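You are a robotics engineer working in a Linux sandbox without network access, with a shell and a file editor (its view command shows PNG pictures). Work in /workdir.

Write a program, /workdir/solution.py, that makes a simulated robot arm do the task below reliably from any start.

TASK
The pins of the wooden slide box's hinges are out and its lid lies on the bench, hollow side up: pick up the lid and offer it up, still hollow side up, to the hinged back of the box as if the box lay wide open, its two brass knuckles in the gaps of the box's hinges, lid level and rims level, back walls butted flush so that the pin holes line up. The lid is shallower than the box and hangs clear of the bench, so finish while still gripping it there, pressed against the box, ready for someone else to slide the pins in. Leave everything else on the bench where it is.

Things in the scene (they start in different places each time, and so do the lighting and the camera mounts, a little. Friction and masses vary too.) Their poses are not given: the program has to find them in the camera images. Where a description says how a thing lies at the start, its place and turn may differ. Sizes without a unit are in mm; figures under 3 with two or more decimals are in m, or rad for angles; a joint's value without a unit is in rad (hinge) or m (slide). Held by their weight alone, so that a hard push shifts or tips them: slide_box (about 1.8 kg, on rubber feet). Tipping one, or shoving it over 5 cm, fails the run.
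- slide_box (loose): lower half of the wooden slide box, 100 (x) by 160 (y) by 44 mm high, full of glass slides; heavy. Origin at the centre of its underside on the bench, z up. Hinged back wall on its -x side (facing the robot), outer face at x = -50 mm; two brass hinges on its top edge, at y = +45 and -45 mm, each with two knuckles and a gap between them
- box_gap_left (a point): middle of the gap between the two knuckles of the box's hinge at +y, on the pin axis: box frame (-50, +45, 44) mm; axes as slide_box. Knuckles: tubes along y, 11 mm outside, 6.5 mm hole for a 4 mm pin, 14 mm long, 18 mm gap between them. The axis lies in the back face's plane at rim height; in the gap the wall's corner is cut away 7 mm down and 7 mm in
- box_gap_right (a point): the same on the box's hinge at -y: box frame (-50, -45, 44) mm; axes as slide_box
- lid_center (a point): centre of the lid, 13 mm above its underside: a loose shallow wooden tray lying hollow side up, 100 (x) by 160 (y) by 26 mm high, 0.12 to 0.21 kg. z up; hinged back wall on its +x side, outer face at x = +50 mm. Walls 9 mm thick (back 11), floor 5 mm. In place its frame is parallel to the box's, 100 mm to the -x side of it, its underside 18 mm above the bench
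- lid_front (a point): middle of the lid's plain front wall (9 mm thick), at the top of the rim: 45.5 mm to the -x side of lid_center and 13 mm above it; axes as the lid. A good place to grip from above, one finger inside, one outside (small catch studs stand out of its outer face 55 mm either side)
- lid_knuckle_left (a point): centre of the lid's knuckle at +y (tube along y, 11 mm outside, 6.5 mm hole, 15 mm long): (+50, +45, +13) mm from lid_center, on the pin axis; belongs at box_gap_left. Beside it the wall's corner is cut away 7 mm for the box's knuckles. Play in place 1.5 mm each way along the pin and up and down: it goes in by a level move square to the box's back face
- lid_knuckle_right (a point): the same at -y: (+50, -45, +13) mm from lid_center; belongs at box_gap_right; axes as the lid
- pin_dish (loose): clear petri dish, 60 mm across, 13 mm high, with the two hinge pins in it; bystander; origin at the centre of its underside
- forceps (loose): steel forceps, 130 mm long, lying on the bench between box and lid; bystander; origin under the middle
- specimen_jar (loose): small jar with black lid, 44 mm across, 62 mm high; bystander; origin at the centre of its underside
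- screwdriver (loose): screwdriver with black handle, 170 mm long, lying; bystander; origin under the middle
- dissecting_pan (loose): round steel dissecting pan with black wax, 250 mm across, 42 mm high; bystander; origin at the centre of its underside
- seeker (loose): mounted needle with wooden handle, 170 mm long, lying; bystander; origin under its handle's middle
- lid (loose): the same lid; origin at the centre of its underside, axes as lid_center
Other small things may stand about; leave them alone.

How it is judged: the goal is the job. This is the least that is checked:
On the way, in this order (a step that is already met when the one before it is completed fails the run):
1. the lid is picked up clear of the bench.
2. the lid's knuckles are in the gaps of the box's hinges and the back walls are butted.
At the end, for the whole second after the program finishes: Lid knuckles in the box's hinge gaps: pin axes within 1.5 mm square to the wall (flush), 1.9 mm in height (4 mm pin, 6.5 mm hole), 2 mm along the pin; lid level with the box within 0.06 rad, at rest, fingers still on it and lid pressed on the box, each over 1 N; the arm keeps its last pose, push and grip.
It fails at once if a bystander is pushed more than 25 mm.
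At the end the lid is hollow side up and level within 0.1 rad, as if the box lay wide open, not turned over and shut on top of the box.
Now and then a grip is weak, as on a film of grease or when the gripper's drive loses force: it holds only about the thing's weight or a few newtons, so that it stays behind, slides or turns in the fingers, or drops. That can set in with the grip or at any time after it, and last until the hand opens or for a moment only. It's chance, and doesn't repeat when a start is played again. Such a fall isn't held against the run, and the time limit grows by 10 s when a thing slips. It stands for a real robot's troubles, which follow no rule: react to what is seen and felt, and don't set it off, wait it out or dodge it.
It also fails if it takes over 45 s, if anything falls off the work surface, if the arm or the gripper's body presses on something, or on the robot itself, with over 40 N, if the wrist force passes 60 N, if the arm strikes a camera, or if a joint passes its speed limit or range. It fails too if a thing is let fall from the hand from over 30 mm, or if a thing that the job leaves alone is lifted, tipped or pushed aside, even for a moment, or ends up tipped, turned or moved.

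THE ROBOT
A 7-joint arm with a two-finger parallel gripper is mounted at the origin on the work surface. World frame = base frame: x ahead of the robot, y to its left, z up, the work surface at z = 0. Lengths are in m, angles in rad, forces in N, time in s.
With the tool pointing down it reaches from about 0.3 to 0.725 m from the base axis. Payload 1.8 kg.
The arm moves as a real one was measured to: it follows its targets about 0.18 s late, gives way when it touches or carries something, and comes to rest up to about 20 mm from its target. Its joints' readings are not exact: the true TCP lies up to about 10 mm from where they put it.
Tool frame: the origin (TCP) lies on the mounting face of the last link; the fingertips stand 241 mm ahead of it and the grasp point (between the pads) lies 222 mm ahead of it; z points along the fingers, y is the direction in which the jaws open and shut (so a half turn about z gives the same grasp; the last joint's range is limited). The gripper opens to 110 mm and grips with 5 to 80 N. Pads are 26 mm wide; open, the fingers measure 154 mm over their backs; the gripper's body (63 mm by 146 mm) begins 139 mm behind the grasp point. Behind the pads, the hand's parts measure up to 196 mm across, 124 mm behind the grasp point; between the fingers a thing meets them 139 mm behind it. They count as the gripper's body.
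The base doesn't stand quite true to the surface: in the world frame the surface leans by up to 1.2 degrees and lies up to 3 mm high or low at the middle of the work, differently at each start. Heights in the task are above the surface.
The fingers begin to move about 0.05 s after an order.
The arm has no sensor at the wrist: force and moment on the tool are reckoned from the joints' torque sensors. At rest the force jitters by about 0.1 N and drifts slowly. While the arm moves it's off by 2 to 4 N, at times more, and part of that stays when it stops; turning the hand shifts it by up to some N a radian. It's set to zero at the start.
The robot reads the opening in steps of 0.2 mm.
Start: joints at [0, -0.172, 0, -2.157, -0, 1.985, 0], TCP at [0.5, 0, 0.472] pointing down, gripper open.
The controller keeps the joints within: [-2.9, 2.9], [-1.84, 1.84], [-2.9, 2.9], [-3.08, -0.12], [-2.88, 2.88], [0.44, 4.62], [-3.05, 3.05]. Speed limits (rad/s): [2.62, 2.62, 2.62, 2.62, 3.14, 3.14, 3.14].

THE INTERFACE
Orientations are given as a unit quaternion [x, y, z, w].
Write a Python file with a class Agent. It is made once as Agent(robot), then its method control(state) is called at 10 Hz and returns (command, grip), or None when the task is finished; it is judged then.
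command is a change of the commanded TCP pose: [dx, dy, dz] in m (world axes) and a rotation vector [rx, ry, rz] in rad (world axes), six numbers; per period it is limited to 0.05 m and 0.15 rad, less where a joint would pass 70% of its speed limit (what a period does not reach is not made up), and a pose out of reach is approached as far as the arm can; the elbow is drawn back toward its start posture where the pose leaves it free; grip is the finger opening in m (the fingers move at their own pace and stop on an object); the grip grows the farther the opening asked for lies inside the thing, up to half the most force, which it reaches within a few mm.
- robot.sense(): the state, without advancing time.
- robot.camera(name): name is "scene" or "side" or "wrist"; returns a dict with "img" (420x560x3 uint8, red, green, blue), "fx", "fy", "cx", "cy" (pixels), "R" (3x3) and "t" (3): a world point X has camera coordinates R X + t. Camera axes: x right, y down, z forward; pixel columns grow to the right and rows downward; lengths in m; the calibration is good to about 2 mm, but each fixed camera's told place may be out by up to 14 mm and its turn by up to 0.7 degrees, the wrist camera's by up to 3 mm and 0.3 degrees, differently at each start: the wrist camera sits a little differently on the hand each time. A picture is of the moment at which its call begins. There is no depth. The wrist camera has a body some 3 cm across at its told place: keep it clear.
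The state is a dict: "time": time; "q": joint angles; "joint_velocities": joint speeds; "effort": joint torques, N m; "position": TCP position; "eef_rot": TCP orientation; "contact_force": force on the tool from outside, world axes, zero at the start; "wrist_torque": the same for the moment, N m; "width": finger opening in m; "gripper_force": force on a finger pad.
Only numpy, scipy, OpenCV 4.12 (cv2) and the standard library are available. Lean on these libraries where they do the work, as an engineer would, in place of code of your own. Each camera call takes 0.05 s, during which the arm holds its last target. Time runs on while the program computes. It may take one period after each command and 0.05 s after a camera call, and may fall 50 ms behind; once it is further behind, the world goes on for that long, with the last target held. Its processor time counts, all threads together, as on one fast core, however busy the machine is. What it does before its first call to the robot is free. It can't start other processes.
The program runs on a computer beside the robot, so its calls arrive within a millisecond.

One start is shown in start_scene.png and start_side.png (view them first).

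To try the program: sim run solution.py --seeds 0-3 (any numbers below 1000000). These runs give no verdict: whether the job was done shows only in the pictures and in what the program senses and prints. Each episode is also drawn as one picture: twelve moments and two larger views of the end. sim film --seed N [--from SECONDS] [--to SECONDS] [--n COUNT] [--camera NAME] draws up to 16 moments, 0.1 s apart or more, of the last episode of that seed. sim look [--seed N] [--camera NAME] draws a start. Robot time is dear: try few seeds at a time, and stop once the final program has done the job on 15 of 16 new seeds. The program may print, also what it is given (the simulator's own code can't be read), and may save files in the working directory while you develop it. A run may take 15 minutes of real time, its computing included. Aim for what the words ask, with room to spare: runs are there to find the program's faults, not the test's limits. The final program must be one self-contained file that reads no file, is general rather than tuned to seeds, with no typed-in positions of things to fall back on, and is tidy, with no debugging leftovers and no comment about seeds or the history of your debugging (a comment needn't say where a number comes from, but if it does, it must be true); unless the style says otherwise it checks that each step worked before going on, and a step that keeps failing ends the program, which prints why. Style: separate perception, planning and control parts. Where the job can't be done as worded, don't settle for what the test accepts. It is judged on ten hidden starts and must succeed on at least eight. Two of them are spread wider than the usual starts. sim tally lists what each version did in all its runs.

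View /workdir/start_scene.png

View /workdir/start_side.png

```bash
cd /workdir; ls -la; sim --help; sim run --help; sim look --help; sim film --help; nproc; python3 -V
```

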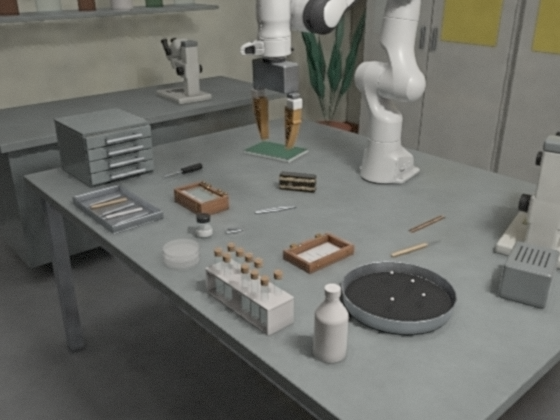

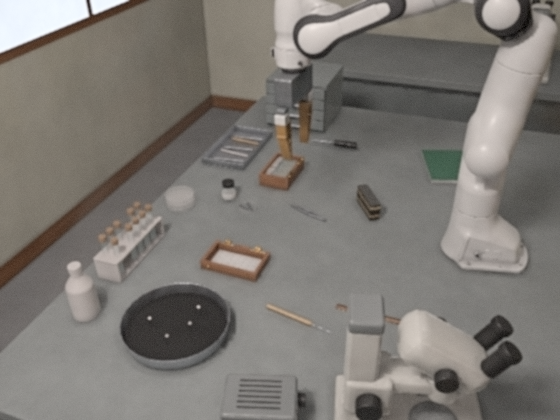

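```text
total 600
drwxr-xr-x  3 agent agent   4096 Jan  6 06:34 .
drwxr-xr-x 23 root  root    4096 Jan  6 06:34 ..
drwxr-xr-x  2 agent agent   4096 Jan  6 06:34 pics
-rw-r--r--  1 agent agent 294016 Jan  1  1970 start_scene.png
-rw-r--r--  1 agent agent 303388 Jan  1  1970 start_side.png
usage: sim [-h] {run,look,film,tally} ...

positional arguments:
  {run,look,film,tally}

options:
  -h, --help            show this help message and exit
usage: sim run [-h] [--seeds SEEDS] [--film] program

positional arguments:
  program

options:
  -h, --help     show this help message and exit
  --seeds SEEDS
  --film
usage: sim look [-h] [--seed SEED] [--camera CAMERA]

options:
  -h, --help       show this help message and exit
  --seed SEED
  --camera CAMERA
usage: sim film [-h] [--seed SEED] [--from START] [--to STOP] [--n N]
                [--camera CAMERA]

options:
  -h, --help       show this help message and exit
  --seed SEED
  --from START
  --to STOP
  --n N
  --camera CAMERA
4
Python 3.13.15
```

```bash
cd /workdir; for s in 0 1 2 3 4 5; do sim look --seed $s; done; sim look --seed 0 --camera wrist; sim look --seed 0 --camera side; ls -la pics; sim tally; python3 -c "import numpy,scipy,cv2;print(numpy.__version__,scipy.__version__,cv2.__version__)"; pip list 2>/dev/null
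```

```text
picture: /workdir/pics/look_1.png
picture: /workdir/pics/look_2.png
picture: /workdir/pics/look_3.png
picture: /workdir/pics/look_4.png
picture: /workdir/pics/look_5.png
picture: /workdir/pics/look_6.png
picture: /workdir/pics/look_7.png
picture: /workdir/pics/look_8.png
total 2376
drwxr-xr-x 2 agent agent   4096 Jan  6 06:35 .
drwxr-xr-x 3 agent agent   4096 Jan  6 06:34 ..
-rw-r--r-- 1 agent agent 291384 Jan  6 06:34 look_1.png
-rw-r--r-- 1 agent agent 298511 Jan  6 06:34 look_2.png
-rw-r--r-- 1 agent agent 290137 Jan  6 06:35 look_3.png
-rw-r--r-- 1 agent agent 293398 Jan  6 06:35 look_4.png
-rw-r--r-- 1 agent agent 298679 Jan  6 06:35 look_5.png
-rw-r--r-- 1 agent agent 303440 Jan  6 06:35 look_6.png
-rw-r--r-- 1 agent agent 339136 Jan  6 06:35 look_7.png
-rw-r--r-- 1 agent agent 297272 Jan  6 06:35 look_8.png
no runs yet
2.3.5 1.16.1 4.12.0
```

```bash
cd /workdir; python3 -c "
import cv2,numpy as np
I=[cv2.imread(f'pics/look_{i}.png') for i in range(1,9)]
print([i.shape for i in I])
cv2.imwrite('m.png',np.vstack([np.hstack(I[0:3]),np.hstack(I[3:6])]))
cv2.imwrite('w.png',cv2.resize(I[6],None,fx=2,fy=2,interpolation=cv2.INTER_CUBIC))
"
```

View /workdir/m.png

View /workdir/w.png

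```text
[(420, 560, 3), (420, 560, 3), (420, 560, 3), (420, 560, 3), (420, 560, 3), (420, 560, 3), (420, 560, 3), (420, 560, 3)]
```

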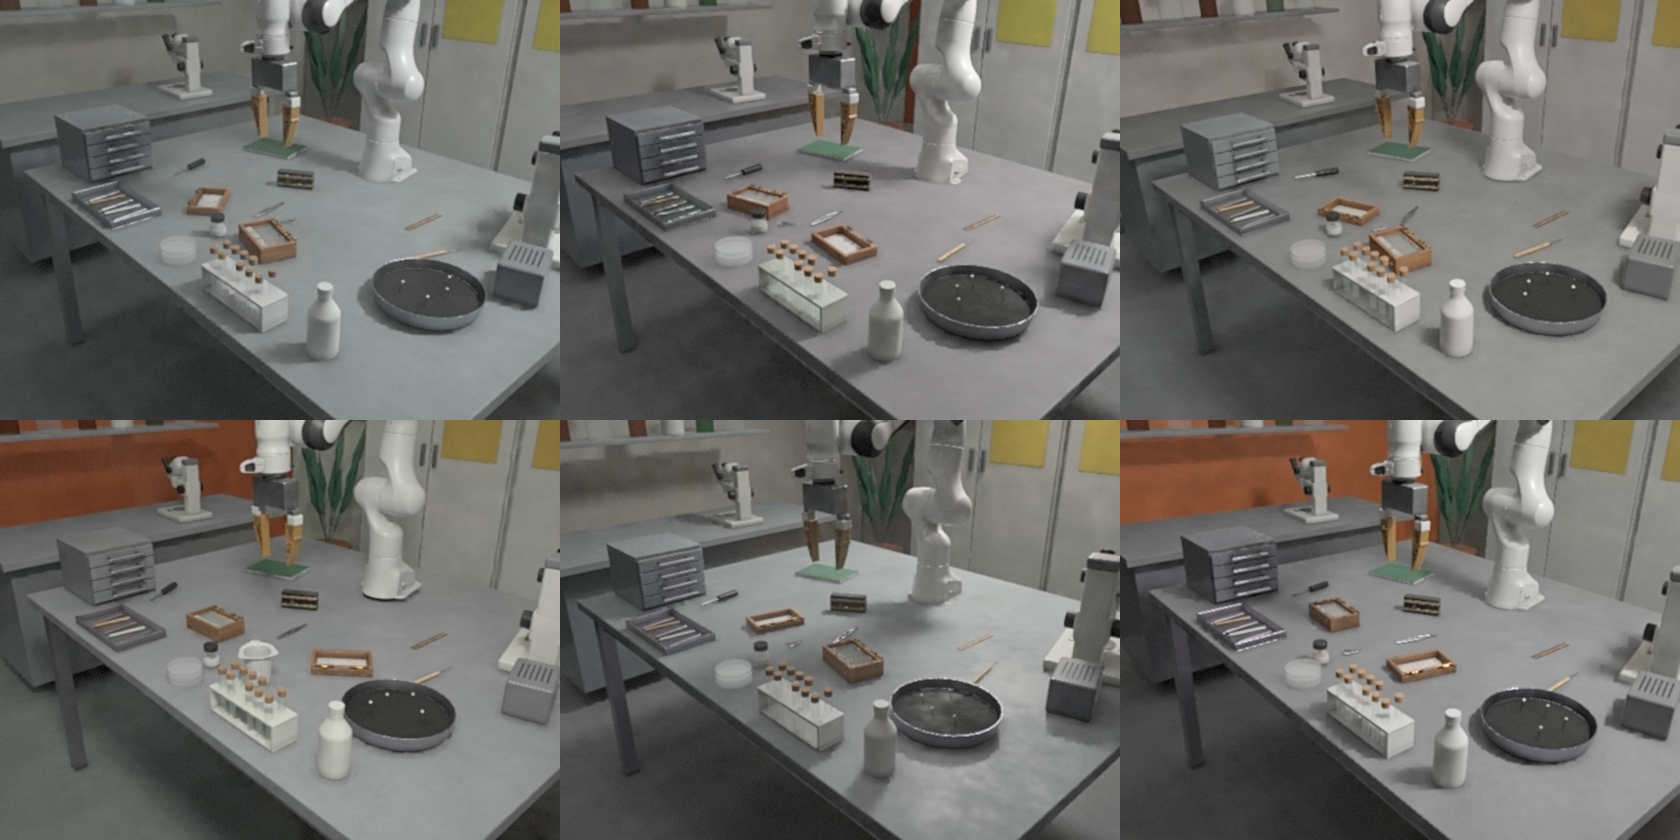

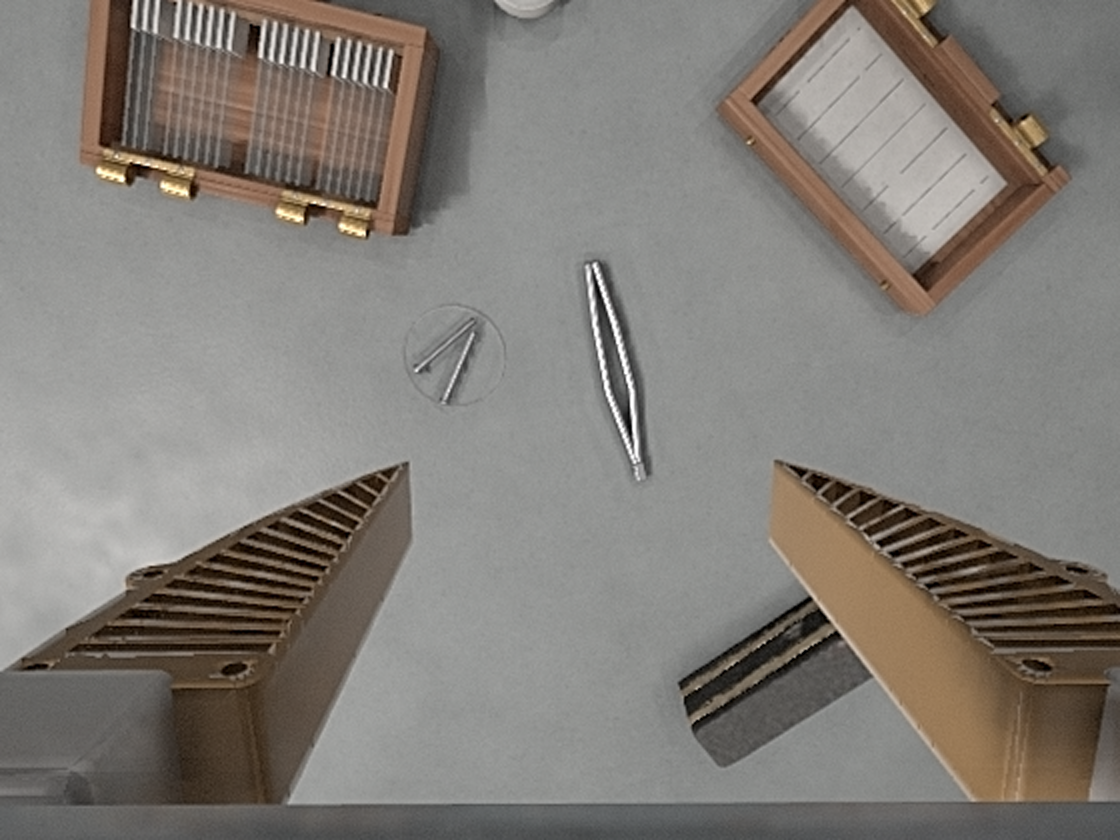

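```bash
cd /workdir; mkdir -p d; cat > probe.py <<'E'
import numpy as np, pickle, time
from scipy.spatial.transform import Rotation as Ro
np.set_printoptions(precision=4,suppress=True,linewidth=150)
class Agent:
    def __init__(s,r):
        s.r=r; s.g=s.run(); s.log=[]; s.tr=[]
    def snap(s,names):
        for n in names:
            st=s.r.sense(); c=s.r.camera(n); s.log.append((n,st,c))
    def go(s,d,rz,n,w):
        for i in range(n): yield (list(np.array(d)/n)+[0,0,rz/n],0.11)
        for i in range(w): yield ([0]*6,0.11)
    def run(s):
        st=s.r.sense(); print(st)
        s.snap(['scene','side','wrist'])
        for n,st,c in s.log:
            print(n,c['fx'],c['fy'],c['cx'],c['cy'],c['R'],-np.array(c['R']).T@c['t'])
        yield from s.go([0,0,0.12],0,8,10); s.snap(['wrist'])
        yield from s.go([0,0.2,-0.12],0,12,10); s.snap(['wrist'])
        yield from s.go([0,-0.4,0],0,20,10); s.snap(['wrist'])
        yield from s.go([0,0,-0.08],np.pi/2,15,10); s.snap(['wrist','scene','side'])
        yield from s.go([0,0.4,0],-np.pi,30,10); s.snap(['wrist','scene','side'])
        for k in range(4): yield from s.go([0.001,0,0],0,1,5)
        for k in range(4): yield from s.go([0,0.001,0],0,1,5)
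        for k in range(4): yield from s.go([0,0,0.001],0,1,5)
        pickle.dump((s.log,s.tr),open(f'd/probe_{int(time.time()*1000)}.pk','wb'))
    def control(s,st):
        c=next(s.g,None); s.tr.append((st,c)); return c
E
sim run probe.py --seeds 0-1; ls d pics
```

```text
seed 0: ran (22.6 s)
  peaks (forces smoothed over 0.04 s; joint_speed as a share of its limit): {'wrist_N': 1.75, 'joint_speed': 0.42}
  printed:
    {'time': 0.0, 'q': array([-0.    , -0.1688,  0.    , -2.1579, -0.    ,  1.9853,  0.    ]), 'joint_velocities': array([-0.0009, -0.0003, -0.001 , -0.0005,  0.0004,  0.0016,  0.0002]), 'effort': array([ -0.3078, -27.5224,  -0.4996,  25.5101,   0.7416,   2.7026,   0.1069]), 'position': array([0.5002, 0.    , 0.4704]), 'eef_rot': array([ 1.    , -0.    , -0.0019,  0.    ]), 'contact_force': array([0., 0., 0.]), 'wrist_torque': array([-0.0014, -0.0009, -0.002 ]), 'gripper_force': 0.0, 'width': 0.110554}
    scene 560.8216423920256 560.8216423920256 274.1226570576362 207.29342540461843 [[-0.7571  0.6529  0.0224]
     [ 0.2593  0.3317 -0.9071]
     [-0.5997 -0.6809 -0.4204]] [1.4913 1.1594 0.7352]
    side 552.8886982858849 552.8886982858849 282.14862145928254 207.19493106333482 [[-0.9273 -0.3739  0.0165]
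     [-0.2247  0.521  -0.8235]
     [ 0.2992 -0.7673 -0.5671]] [0.058  1.2777 0.9576]
    wrist 376.8277349546843 376.8277349546843 275.1818051404058 211.19743811815144 [[ 0.0004 -1.     -0.0008]
     [-0.9755 -0.0006  0.2201]
     [-0.2201  0.0006 -0.9755]] [0.5712 0.0111 0.4491]
seed 1: ran (22.6 s)
  peaks (forces smoothed over 0.04 s; joint_speed as a share of its limit): {'wrist_N': 1.72, 'joint_speed': 0.42}
  printed:
    {'time': 0.0, 'q': array([ 0.    , -0.1687,  0.    , -2.1578,  0.    ,  1.9853, -0.    ]), 'joint_velocities': array([-0.0009, -0.0001,  0.0007,  0.0001,  0.0003,  0.0009,  0.0004]), 'effort': array([  0.013 , -27.0411,  -0.1249,  25.6257,   0.7763,   2.7555,   0.1056]), 'position': array([0.5003, 0.    , 0.4704]), 'eef_rot': array([ 1.    ,  0.    , -0.0019, -0.    ]), 'contact_force': array([0., 0., 0.]), 'wrist_torque': array([ 0.002 , -0.0046,  0.0014]), 'gripper_force': 0.0, 'width': 0.110554}
    scene 560.8216423920256 560.8216423920256 274.1226570576362 207.29342540461843 [[-0.7511  0.6599  0.0204]
     [ 0.2455  0.3078 -0.9192]
     [-0.6129 -0.6854 -0.3932]] [1.5083 1.1492 0.657 ]
    side 552.8886982858849 552.8886982858849 282.14862145928254 207.19493106333482 [[-0.9381 -0.3463  0.0011]
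     [-0.1956  0.5272 -0.8269]
     [ 0.2858 -0.776  -0.5623]] [0.0734 1.3029 0.9627]
    wrist 376.8277349546843 376.8277349546843 275.1818051404058 211.19743811815144 [[ 0.0004 -1.     -0.0008]
     [-0.9755 -0.0006  0.2201]
     [-0.2201  0.0006 -0.9755]] [0.5712 0.0111 0.4491]
seed 0 drawn, picture: /workdir/pics/film_2_0.png
seed 1 drawn, picture: /workdir/pics/film_2_1.png
2 run
d:
probe_1799217378327.pk
probe_1799217379207.pk

pics:
film_2_0.png
film_2_1.png
look_1.png
look_2.png
look_3.png
look_4.png
look_5.png
look_6.png
look_7.png
look_8.png
```

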